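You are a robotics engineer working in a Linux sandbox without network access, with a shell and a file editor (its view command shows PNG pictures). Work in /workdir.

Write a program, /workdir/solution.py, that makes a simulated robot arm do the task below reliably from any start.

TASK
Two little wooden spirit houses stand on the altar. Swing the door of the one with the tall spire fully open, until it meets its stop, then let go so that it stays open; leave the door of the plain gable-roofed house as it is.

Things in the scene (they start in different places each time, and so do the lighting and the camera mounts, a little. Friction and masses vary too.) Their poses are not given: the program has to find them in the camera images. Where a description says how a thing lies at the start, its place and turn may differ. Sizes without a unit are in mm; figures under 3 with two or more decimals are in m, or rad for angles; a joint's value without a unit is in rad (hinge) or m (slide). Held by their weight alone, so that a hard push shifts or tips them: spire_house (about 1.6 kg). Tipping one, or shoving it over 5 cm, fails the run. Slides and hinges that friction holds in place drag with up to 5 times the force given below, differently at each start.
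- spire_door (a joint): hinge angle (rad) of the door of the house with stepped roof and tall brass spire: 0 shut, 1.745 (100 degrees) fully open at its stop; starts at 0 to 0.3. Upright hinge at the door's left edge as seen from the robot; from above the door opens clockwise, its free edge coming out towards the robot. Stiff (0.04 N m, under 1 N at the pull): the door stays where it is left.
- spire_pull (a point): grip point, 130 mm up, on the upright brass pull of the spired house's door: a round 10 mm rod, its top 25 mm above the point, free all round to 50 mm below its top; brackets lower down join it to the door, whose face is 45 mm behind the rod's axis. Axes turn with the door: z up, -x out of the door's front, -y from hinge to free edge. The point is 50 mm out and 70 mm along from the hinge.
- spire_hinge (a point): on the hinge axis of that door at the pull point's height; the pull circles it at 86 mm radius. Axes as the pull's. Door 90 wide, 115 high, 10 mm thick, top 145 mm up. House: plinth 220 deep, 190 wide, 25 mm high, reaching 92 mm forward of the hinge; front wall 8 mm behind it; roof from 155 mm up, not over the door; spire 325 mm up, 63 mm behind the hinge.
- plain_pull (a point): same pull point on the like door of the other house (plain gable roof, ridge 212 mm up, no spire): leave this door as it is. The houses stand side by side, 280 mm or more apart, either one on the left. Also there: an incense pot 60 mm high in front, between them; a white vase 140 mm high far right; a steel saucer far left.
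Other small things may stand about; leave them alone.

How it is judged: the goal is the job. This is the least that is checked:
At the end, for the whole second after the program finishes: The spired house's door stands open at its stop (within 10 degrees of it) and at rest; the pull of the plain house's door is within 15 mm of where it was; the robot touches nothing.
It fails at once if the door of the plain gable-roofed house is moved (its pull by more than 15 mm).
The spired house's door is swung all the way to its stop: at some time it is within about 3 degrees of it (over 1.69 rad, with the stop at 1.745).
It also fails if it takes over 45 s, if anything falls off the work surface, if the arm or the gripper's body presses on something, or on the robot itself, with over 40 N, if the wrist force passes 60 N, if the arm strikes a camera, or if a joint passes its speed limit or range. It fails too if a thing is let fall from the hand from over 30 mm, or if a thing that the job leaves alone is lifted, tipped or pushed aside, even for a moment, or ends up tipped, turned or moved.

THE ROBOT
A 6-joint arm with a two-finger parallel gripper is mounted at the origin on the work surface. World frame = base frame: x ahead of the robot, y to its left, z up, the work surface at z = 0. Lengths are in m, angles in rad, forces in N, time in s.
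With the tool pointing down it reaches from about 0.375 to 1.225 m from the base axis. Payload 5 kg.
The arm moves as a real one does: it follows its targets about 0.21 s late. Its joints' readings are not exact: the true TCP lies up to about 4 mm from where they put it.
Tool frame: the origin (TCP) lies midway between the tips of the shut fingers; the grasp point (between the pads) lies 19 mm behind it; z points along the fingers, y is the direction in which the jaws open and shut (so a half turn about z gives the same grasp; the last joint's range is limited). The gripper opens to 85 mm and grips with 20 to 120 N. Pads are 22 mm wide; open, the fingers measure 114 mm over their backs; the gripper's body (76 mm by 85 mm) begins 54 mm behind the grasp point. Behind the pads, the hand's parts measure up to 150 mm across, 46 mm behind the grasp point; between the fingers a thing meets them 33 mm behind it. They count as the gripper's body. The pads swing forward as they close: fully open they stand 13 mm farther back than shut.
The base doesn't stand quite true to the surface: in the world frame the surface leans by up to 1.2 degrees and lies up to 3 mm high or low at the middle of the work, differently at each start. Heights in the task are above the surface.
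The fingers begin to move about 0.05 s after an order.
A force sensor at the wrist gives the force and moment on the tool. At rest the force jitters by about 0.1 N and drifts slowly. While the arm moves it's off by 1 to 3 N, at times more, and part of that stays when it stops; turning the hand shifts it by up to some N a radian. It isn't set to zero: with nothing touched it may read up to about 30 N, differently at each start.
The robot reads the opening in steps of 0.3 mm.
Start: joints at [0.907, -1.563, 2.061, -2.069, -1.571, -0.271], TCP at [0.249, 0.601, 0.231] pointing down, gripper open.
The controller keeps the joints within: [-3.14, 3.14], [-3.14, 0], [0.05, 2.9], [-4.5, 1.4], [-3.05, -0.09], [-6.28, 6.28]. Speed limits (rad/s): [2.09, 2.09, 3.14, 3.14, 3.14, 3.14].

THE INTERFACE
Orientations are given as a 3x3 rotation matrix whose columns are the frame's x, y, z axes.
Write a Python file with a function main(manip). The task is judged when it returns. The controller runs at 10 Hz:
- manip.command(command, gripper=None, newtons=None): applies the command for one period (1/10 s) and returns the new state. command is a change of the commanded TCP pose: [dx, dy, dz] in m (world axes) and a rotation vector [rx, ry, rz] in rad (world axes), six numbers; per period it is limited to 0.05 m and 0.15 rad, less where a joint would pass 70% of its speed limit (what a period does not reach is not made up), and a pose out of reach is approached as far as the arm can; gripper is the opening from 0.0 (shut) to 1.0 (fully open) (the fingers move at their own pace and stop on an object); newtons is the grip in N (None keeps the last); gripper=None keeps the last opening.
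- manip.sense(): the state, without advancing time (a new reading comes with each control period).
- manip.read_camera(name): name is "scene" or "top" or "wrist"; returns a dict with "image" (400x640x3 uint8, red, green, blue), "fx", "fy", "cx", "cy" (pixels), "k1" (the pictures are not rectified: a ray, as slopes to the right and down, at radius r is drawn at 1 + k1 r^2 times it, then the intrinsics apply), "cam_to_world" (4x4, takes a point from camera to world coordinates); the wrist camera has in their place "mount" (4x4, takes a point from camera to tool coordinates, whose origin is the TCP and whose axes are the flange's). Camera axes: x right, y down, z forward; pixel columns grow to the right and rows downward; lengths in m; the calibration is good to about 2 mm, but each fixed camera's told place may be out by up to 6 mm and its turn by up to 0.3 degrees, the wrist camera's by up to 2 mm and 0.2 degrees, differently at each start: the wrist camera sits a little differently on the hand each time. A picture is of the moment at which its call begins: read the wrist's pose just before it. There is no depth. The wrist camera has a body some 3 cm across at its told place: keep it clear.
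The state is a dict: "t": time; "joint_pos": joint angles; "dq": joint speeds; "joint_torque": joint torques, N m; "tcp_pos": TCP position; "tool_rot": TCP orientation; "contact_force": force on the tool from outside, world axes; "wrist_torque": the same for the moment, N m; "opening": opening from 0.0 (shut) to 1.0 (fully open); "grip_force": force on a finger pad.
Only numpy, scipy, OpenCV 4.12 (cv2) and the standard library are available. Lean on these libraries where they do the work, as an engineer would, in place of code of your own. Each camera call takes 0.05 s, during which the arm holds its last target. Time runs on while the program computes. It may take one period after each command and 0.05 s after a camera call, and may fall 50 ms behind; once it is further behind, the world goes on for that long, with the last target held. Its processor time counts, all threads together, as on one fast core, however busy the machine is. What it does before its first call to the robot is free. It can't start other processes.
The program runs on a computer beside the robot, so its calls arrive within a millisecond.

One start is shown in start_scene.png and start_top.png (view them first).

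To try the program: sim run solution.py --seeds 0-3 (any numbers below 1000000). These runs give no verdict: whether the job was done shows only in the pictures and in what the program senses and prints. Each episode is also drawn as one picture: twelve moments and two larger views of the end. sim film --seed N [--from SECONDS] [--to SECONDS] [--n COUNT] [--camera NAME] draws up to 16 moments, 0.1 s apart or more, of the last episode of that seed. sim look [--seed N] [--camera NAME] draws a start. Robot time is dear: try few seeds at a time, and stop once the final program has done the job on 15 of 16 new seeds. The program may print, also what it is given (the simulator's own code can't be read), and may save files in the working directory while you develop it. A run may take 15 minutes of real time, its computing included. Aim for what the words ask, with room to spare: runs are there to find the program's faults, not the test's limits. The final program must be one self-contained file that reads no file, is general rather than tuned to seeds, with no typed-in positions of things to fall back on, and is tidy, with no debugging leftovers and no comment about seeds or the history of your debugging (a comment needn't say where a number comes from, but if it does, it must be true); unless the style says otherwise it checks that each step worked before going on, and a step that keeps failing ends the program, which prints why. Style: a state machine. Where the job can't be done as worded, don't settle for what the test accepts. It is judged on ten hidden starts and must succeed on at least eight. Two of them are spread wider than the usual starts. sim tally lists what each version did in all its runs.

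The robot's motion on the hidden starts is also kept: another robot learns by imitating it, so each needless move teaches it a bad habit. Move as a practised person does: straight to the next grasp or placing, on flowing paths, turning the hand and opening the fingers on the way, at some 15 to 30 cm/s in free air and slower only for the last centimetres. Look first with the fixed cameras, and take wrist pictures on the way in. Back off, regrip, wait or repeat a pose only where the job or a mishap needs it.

```bash
cd /workdir; ls -la; sim --help; nproc; python3 -c "import sys;print(sys.version)"
```

View /workdir/start_scene.png

View /workdir/start_top.png

```text
total 688
drwxr-xr-x  3 agent agent   4096 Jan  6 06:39 .
drwxr-xr-x 23 root  root    4096 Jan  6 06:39 ..
drwxr-xr-x  2 agent agent   4096 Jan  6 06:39 pics
-rw-r--r--  1 agent agent 366043 Jan  1  1970 start_scene.png
-rw-r--r--  1 agent agent 321343 Jan  1  1970 start_top.png
usage: sim [-h] {run,look,film,tally} ...

positional arguments:
  {run,look,film,tally}

options:
  -h, --help            show this help message and exit
4
3.13.15 (main, Aug  5 2026, 12:25:43) [GCC 15.3.0]
```

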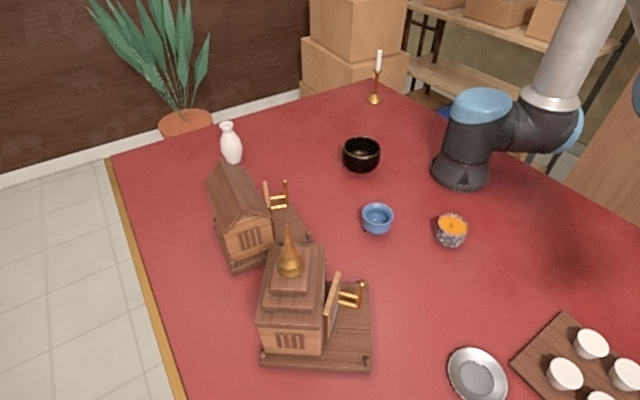

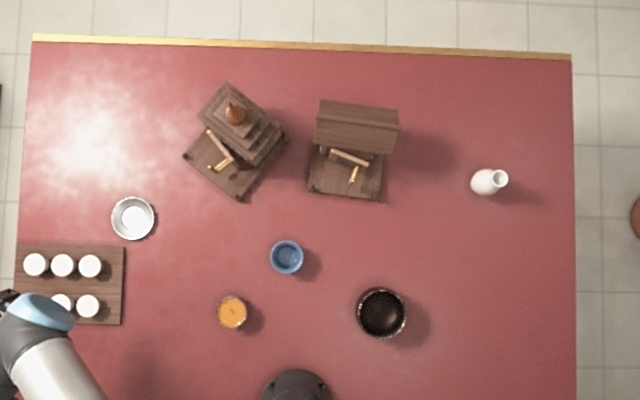

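```bash
cd /workdir; for c in run look film tally; do sim $c --help; done; ls pics; sim look --seed 1; sim look --seed 1 --camera wrist; ls pics
```

```text
usage: sim run [-h] [--seeds SEEDS] [--film] program

positional arguments:
  program

options:
  -h, --help     show this help message and exit
  --seeds SEEDS
  --film
usage: sim look [-h] [--seed SEED] [--camera CAMERA]

options:
  -h, --help       show this help message and exit
  --seed SEED
  --camera CAMERA
usage: sim film [-h] [--seed SEED] [--from START] [--to STOP] [--n N]
                [--camera CAMERA]

options:
  -h, --help       show this help message and exit
  --seed SEED
  --from START
  --to STOP
  --n N
  --camera CAMERA
usage: sim tally [-h] [program]

positional arguments:
  program

options:
  -h, --help  show this help message and exit
picture: /workdir/pics/look_1.png
picture: /workdir/pics/look_2.png
look_1.png
look_2.png
```

```bash
cd /workdir; mkdir -p data; cat > cap.py <<'E'
import pickle, glob, numpy as np
def main(manip):
    d={'state':manip.sense()}
    for n in ('top','scene','wrist'): d[n]=manip.read_camera(n)
    import hashlib
    k=len(glob.glob('/workdir/data/s*.pkl'))
    h=hashlib.md5(d['top']['cam_to_world'].tobytes() if hasattr(d['top']['cam_to_world'],'tobytes') else str(d['top']['cam_to_world']).encode()).hexdigest()[:6]
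    pickle.dump(d,open(f'/workdir/data/s_{h}.pkl','wb'))
    print(h)
    np.set_printoptions(precision=4,suppress=True)
    if k==0:
        print(d['state'])
        for n in ('top','scene','wrist'): print(n,{a:b for a,b in d[n].items() if a!='image'})
E
sim run cap.py --seeds 0-11; ls data pics
```

View /workdir/pics/look_2.png

```text
seed 0: ran (1.45 s)
  peaks (forces smoothed over 0.04 s; joint_speed as a share of its limit): {'wrist_N': 0.03, 'joint_speed': 0.0}
  printed:
    6ac3bd
seed 1: ran (1.45 s)
  peaks (forces smoothed over 0.04 s; joint_speed as a share of its limit): {'wrist_N': 0.03, 'joint_speed': 0.0}
  printed:
    e4ec4a
    {'t': 0.0, 'joint_pos': array([ 0.907 , -1.5633,  2.0612, -2.0688, -1.5708, -0.271 ]), 'dq': array([-0.0005,  0.0007, -0.0026, -0.0004,  0.0046,  0.0027]), 'joint_torque': array([ -0.9013, -41.2057, -41.5847,  -4.1521,  -0.0104,   0.0173]), 'tcp_pos': array([0.2488, 0.6005, 0.2313]), 'tool_rot': array([[ 0.3828,  0.9238,  0.0001],
           [ 0.9238, -0.3828,  0.0001],
           [ 0.0001,  0.    , -1.    ]]), 'contact_force': array([ 0.6653, -4.2552, -1.9284]), 'wrist_torque': array([-0.0376,  0.023 , -0.0497]), 'grip_force': 0.0, 'opening': 0.9983957845433256}
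    top {'fx': 481.3538841414905, 'fy': 481.3538841414905, 'cx': 319.8771380867101, 'cy': 198.64605081525423, 'k1': -0.031734244382307805, 'cam_to_world': array([[-0.0201, -0.9965,  0.0815,  0.4352],
           [-0.9998,  0.0202, -0.0004, -0.0211],
           [-0.0012, -0.0815, -0.9967,  1.2747],
           [ 0.    ,  0.    ,  0.    ,  1.    ]])}
    scene {'fx': 328.25771759683863, 'fy': 328.25771759683863, 'cx': 324.74882579527235, 'cy': 196.85655943313094, 'k1': -0.016198459954013755, 'cam_to_world': array([[-0.8402,  0.3877, -0.3792,  0.8229],
           [ 0.542 ,  0.6243, -0.5625,  0.4356],
           [ 0.0187, -0.6781, -0.7347,  0.6855],
           [ 0.    ,  0.    ,  0.    ,  1.    ]])}
    wrist {'fx': 281.1146139194011, 'fy': 281.1146139194011, 'cx': 318.9695598808305, 'cy': 200.57449427798574, 'k1': 0.016495029463956534, 'mount': array([[-0.0005, -0.9646, -0.2639,  0.0663],
           [ 1.    , -0.0006,  0.0005, -0.0228],
           [-0.0007, -0.2639,  0.9646, -0.1435],
           [ 0.    ,  0.    ,  0.    ,  1.    ]])}
seed 2: ran (1.45 s)
  peaks (forces smoothed over 0.04 s; joint_speed as a share of its limit): {'wrist_N': 0.03, 'joint_speed': 0.0}
  printed:
    835322
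seed 3: ran (1.45 s)
  peaks (forces smoothed over 0.04 s; joint_speed as a share of its limit): {'wrist_N': 0.03, 'joint_speed': 0.0}
  printed:
    818984
seed 4: ran (1.45 s)
  peaks (forces smoothed over 0.04 s; joint_speed as a share of its limit): {'wrist_N': 0.03, 'joint_speed': 0.0}
  printed:
    d543da
seed 5: ran (1.45 s)
  peaks (forces smoothed over 0.04 s; joint_speed as a share of its limit): {'wrist_N': 0.03, 'joint_speed': 0.0}
  printed:
    826a0c
seed 6: ran (1.45 s)
  peaks (forces smoothed over 0.04 s; joint_speed as a share of its limit): {'wrist_N': 0.03, 'joint_speed': 0.0}
  printed:
    af8037
seed 7: ran (1.45 s)
  peaks (forces smoothed over 0.04 s; joint_speed as a share of its limit): {'wrist_N': 0.03, 'joint_speed': 0.0}
  printed:
    02836c
seed 8: ran (1.45 s)
  peaks (forces smoothed over 0.04 s; joint_speed as a share of its limit): {'wrist_N': 0.05, 'joint_speed': 0.0}
  printed:
    a057f6
seed 9: ran (1.45 s)
  peaks (forces smoothed over 0.04 s; joint_speed as a share of its limit): {'wrist_N': 0.04, 'joint_speed': 0.0}
  printed:
    bae460
seed 10: ran (1.45 s)
  peaks (forces smoothed over 0.04 s; joint_speed as a share of its limit): {'wrist_N': 0.03, 'joint_speed': 0.0}
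  printed:
    df3090
seed 11: ran (1.45 s)
  peaks (forces smoothed over 0.04 s; joint_speed as a share of its limit): {'wrist_N': 0.03, 'joint_speed': 0.0}
  printed:
    23dd12
12 run
data:
s_02836c.pkl
s_23dd12.pkl
s_6ac3bd.pkl
s_818984.pkl
s_826a0c.pkl
s_835322.pkl
s_a057f6.pkl
s_af8037.pkl
s_bae460.pkl
s_d543da.pkl
s_df3090.pkl
s_e4ec4a.pkl

pics:
look_1.png
look_2.png
```

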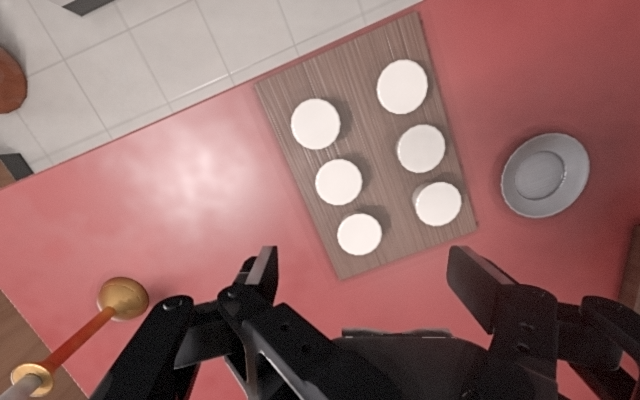

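```bash
cd /workdir; i=0; for h in 6ac3bd e4ec4a 835322 818984 d543da 826a0c af8037 02836c a057f6 bae460 df3090 23dd12; do mv data/s_$h.pkl data/d$i.pkl; i=$((i+1)); done
cat > mont.py <<'E'
import pickle,cv2,numpy as np
D=[pickle.load(open(f'data/d{i}.pkl','rb')) for i in range(12)]
for n in ('top','scene'):
    ims=[d[n]['image'][:,:,::-1] for d in D]
    cv2.imwrite(f'pics/m_{n}.png',np.vstack([np.hstack(ims[i:i+3]) for i in range(0,12,3)]))
for d in D: print(d['top']['cam_to_world'][:3,3].round(3),d['scene']['cam_to_world'][:3,3].round(3),d['scene']['fx'],d['wrist']['mount'][:3,3].round(4))
E
python3 mont.py
```

View /workdir/pics/m_top.png

View /workdir/pics/m_scene.png

```text
[ 0.432 -0.047  1.255] [0.809 0.448 0.737] 328.25771759683863 [ 0.0663 -0.0229 -0.1435]
[ 0.435 -0.021  1.275] [0.823 0.436 0.686] 328.25771759683863 [ 0.0663 -0.0228 -0.1435]
[ 0.421 -0.023  1.278] [0.825 0.452 0.722] 328.25771759683863 [ 0.0663 -0.0228 -0.1435]
[ 0.413 -0.03   1.275] [0.813 0.443 0.723] 328.25771759683863 [ 0.0663 -0.0229 -0.1435]
[ 0.43  -0.031  1.281] [0.833 0.475 0.714] 328.25771759683863 [ 0.0663 -0.0229 -0.1435]
[ 0.425 -0.032  1.263] [0.815 0.432 0.722] 328.25771759683863 [ 0.0663 -0.0228 -0.1435]
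[ 0.469 -0.041  1.27 ] [0.821 0.448 0.722] 328.25771759683863 [ 0.0663 -0.0229 -0.1435]
[ 0.399 -0.052  1.257] [0.796 0.428 0.702] 328.25771759683863 [ 0.0663 -0.0228 -0.1435]
[ 0.455 -0.012  1.269] [0.847 0.457 0.687] 328.25771759683863 [ 0.0663 -0.0228 -0.1435]
[ 0.442 -0.014  1.278] [0.826 0.468 0.694] 328.25771759683863 [ 0.0663 -0.0228 -0.1435]
[ 0.468 -0.042  1.286] [0.822 0.456 0.715] 328.25771759683863 [ 0.0663 -0.0229 -0.1435]
[ 0.411 -0.022  1.28 ] [0.798 0.477 0.711] 328.25771759683863 [ 0.0663 -0.0228 -0.1435]
```

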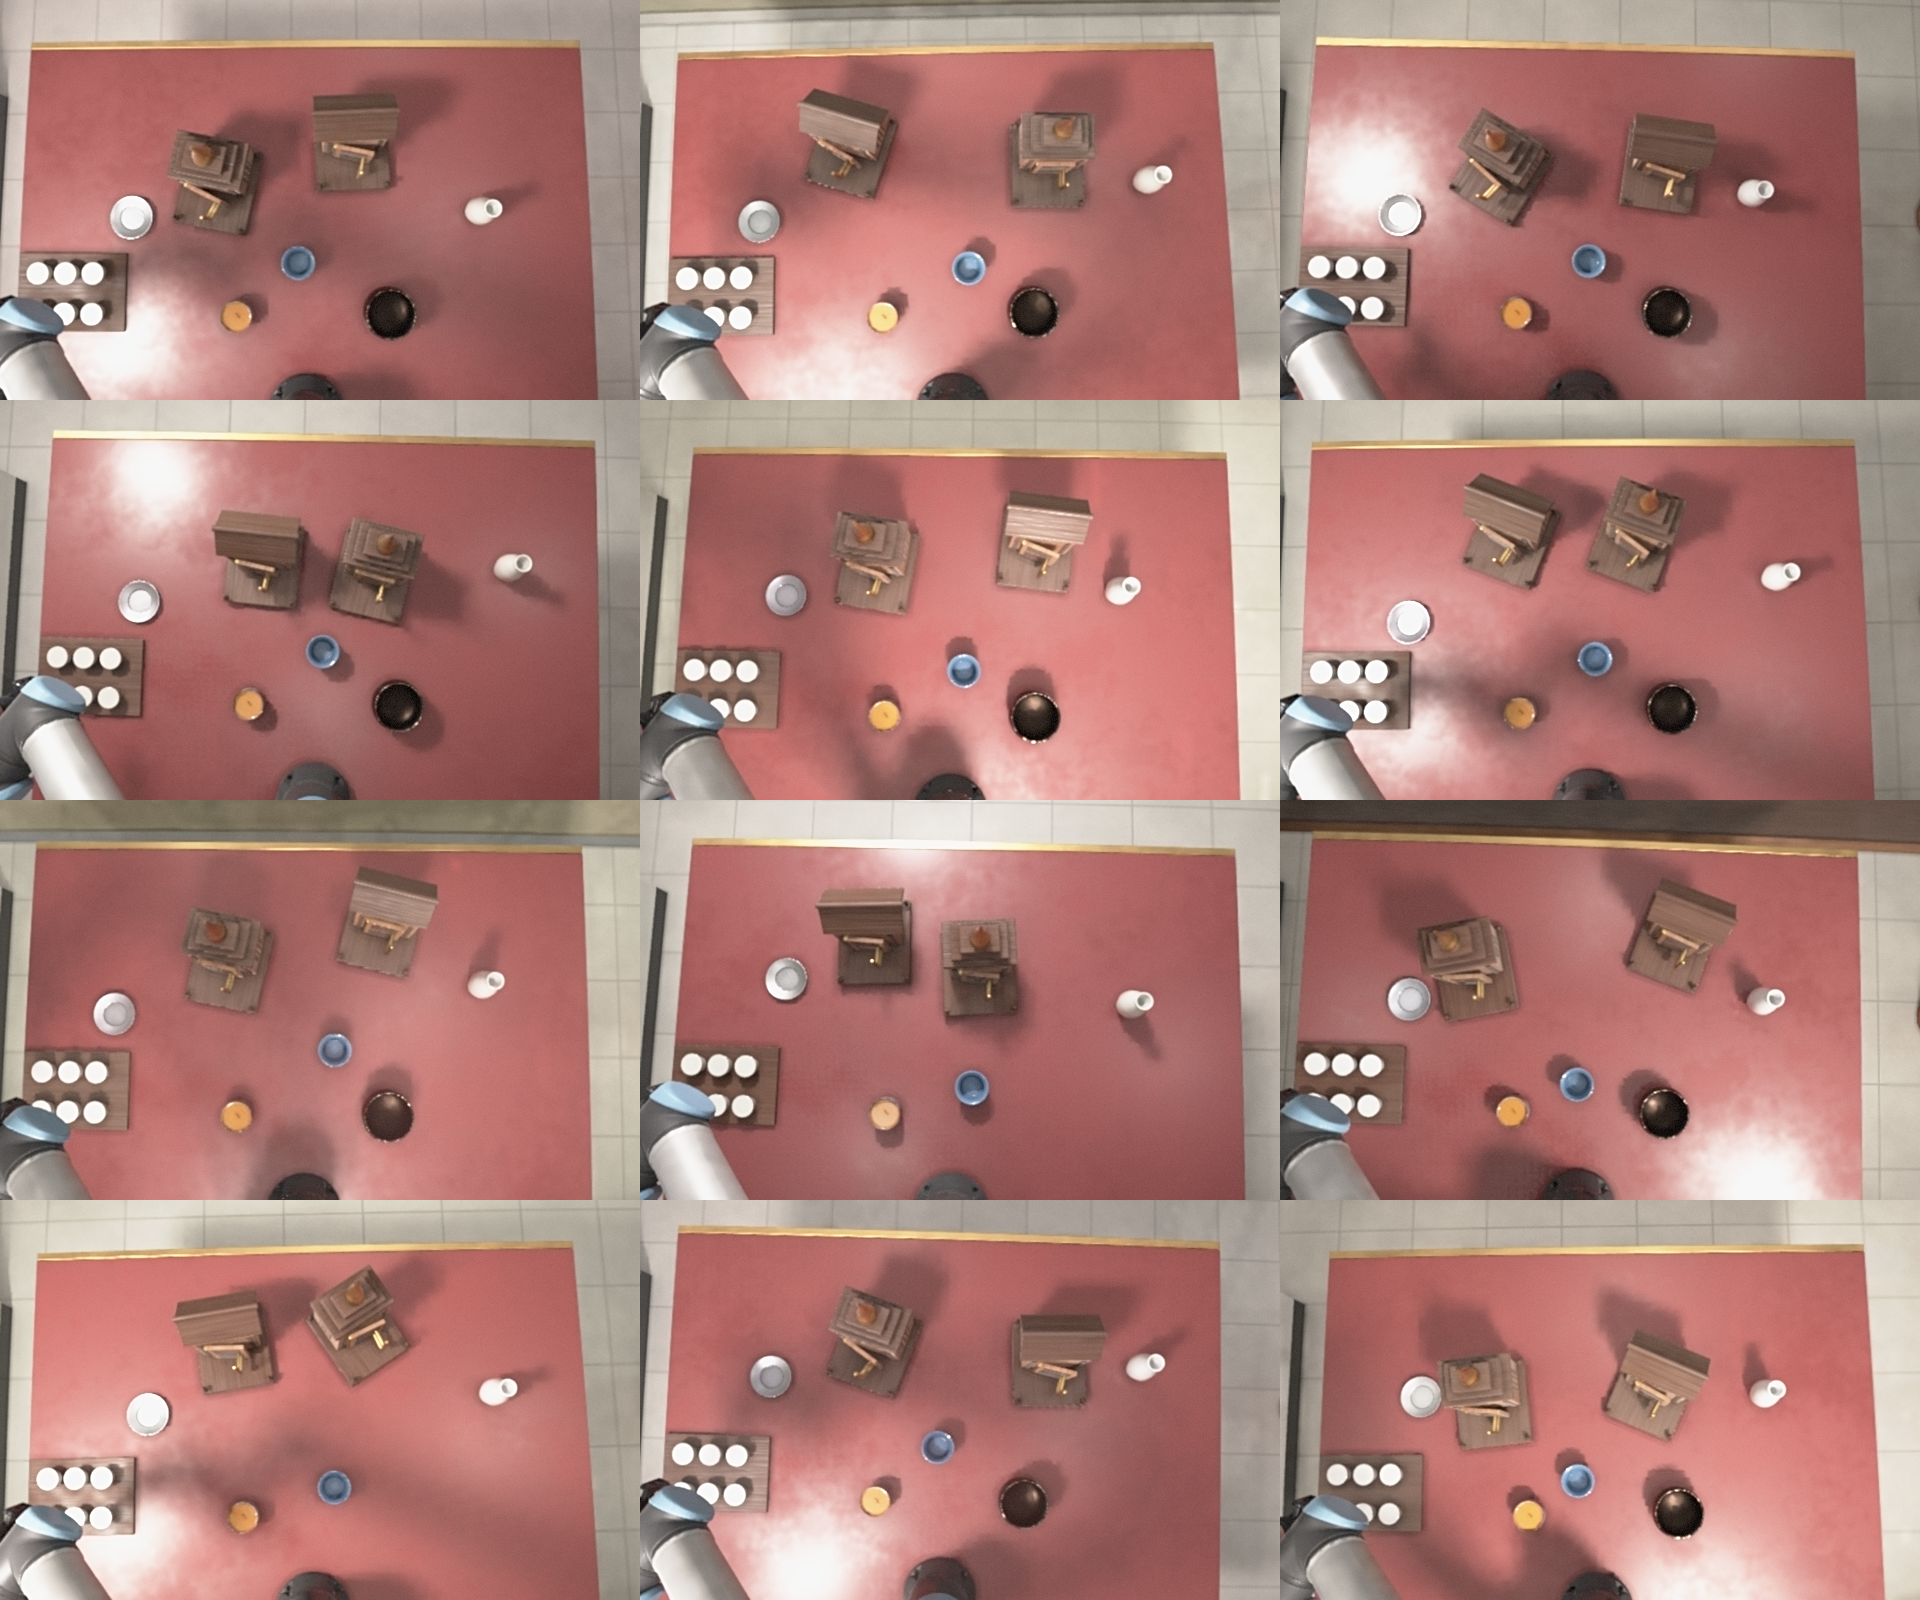

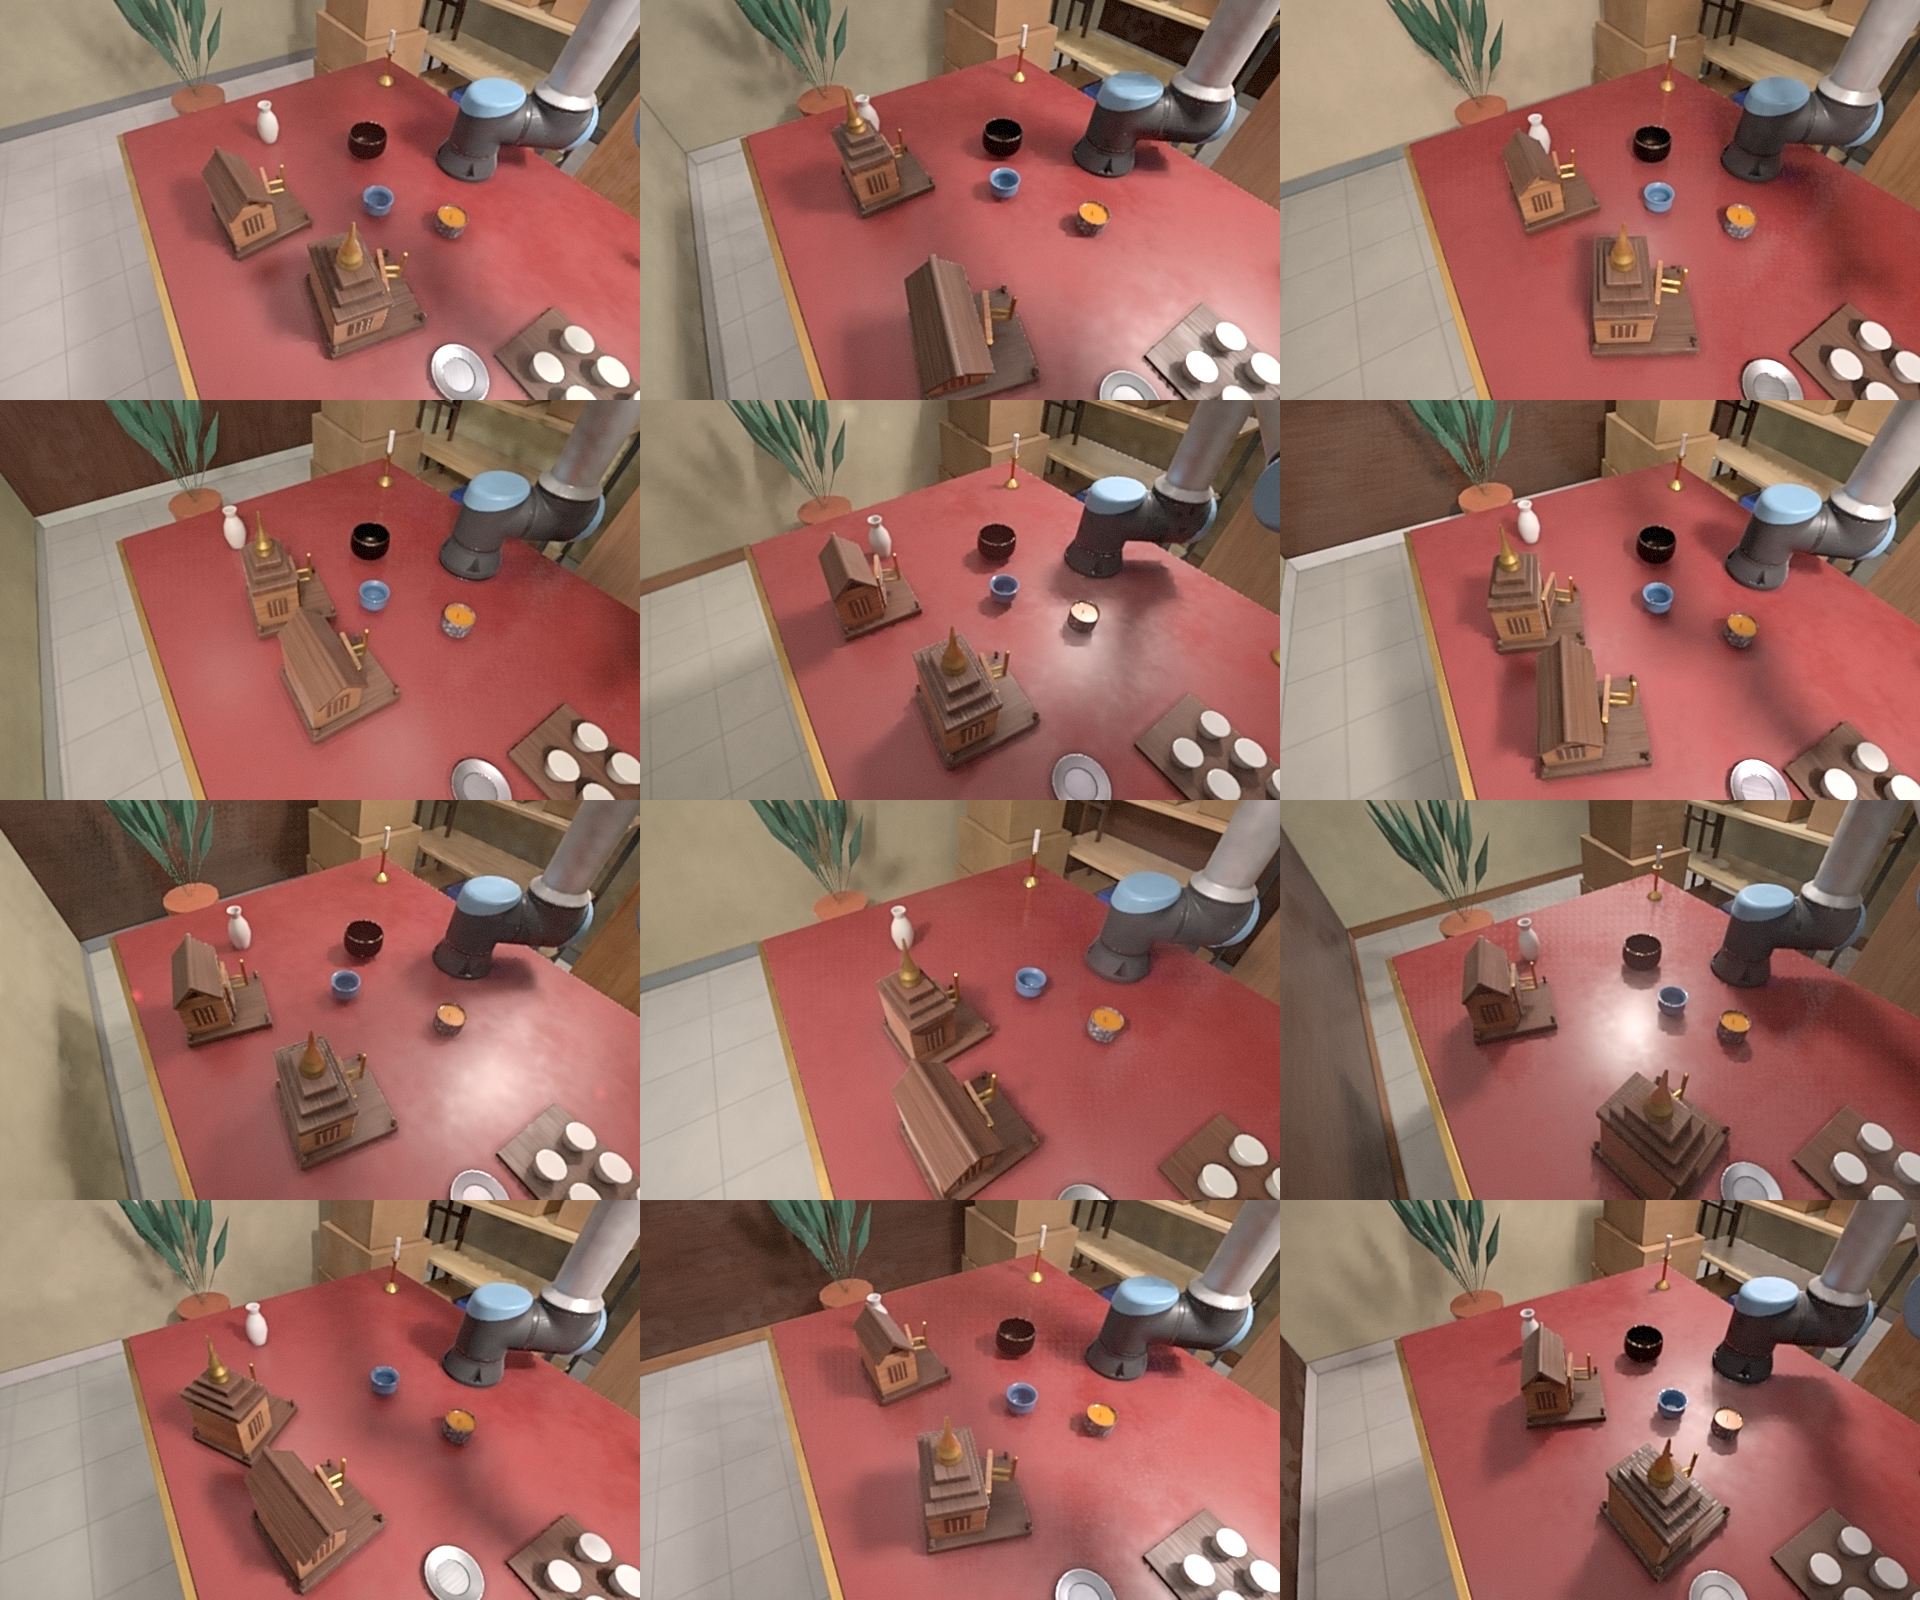

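```bash
cd /workdir; cat > z.py <<'E'
import pickle,cv2,numpy as np
D=[pickle.load(open(f'data/d{i}.pkl','rb')) for i in range(12)]
def c(i,n,x,y,r=80,s=5): return cv2.resize(D[i][n]['image'][y-r:y+r,x-r:x+r,::-1],None,fx=s,fy=s,interpolation=cv2.INTER_CUBIC)
cv2.imwrite('pics/z.png',np.vstack([np.hstack([c(2,'scene',360,290),c(2,'top',220,165)]),np.hstack([c(10,'scene',330,285),c(7,'top',340,165)])]))
E
python3 z.py
```

View /workdir/pics/z.png

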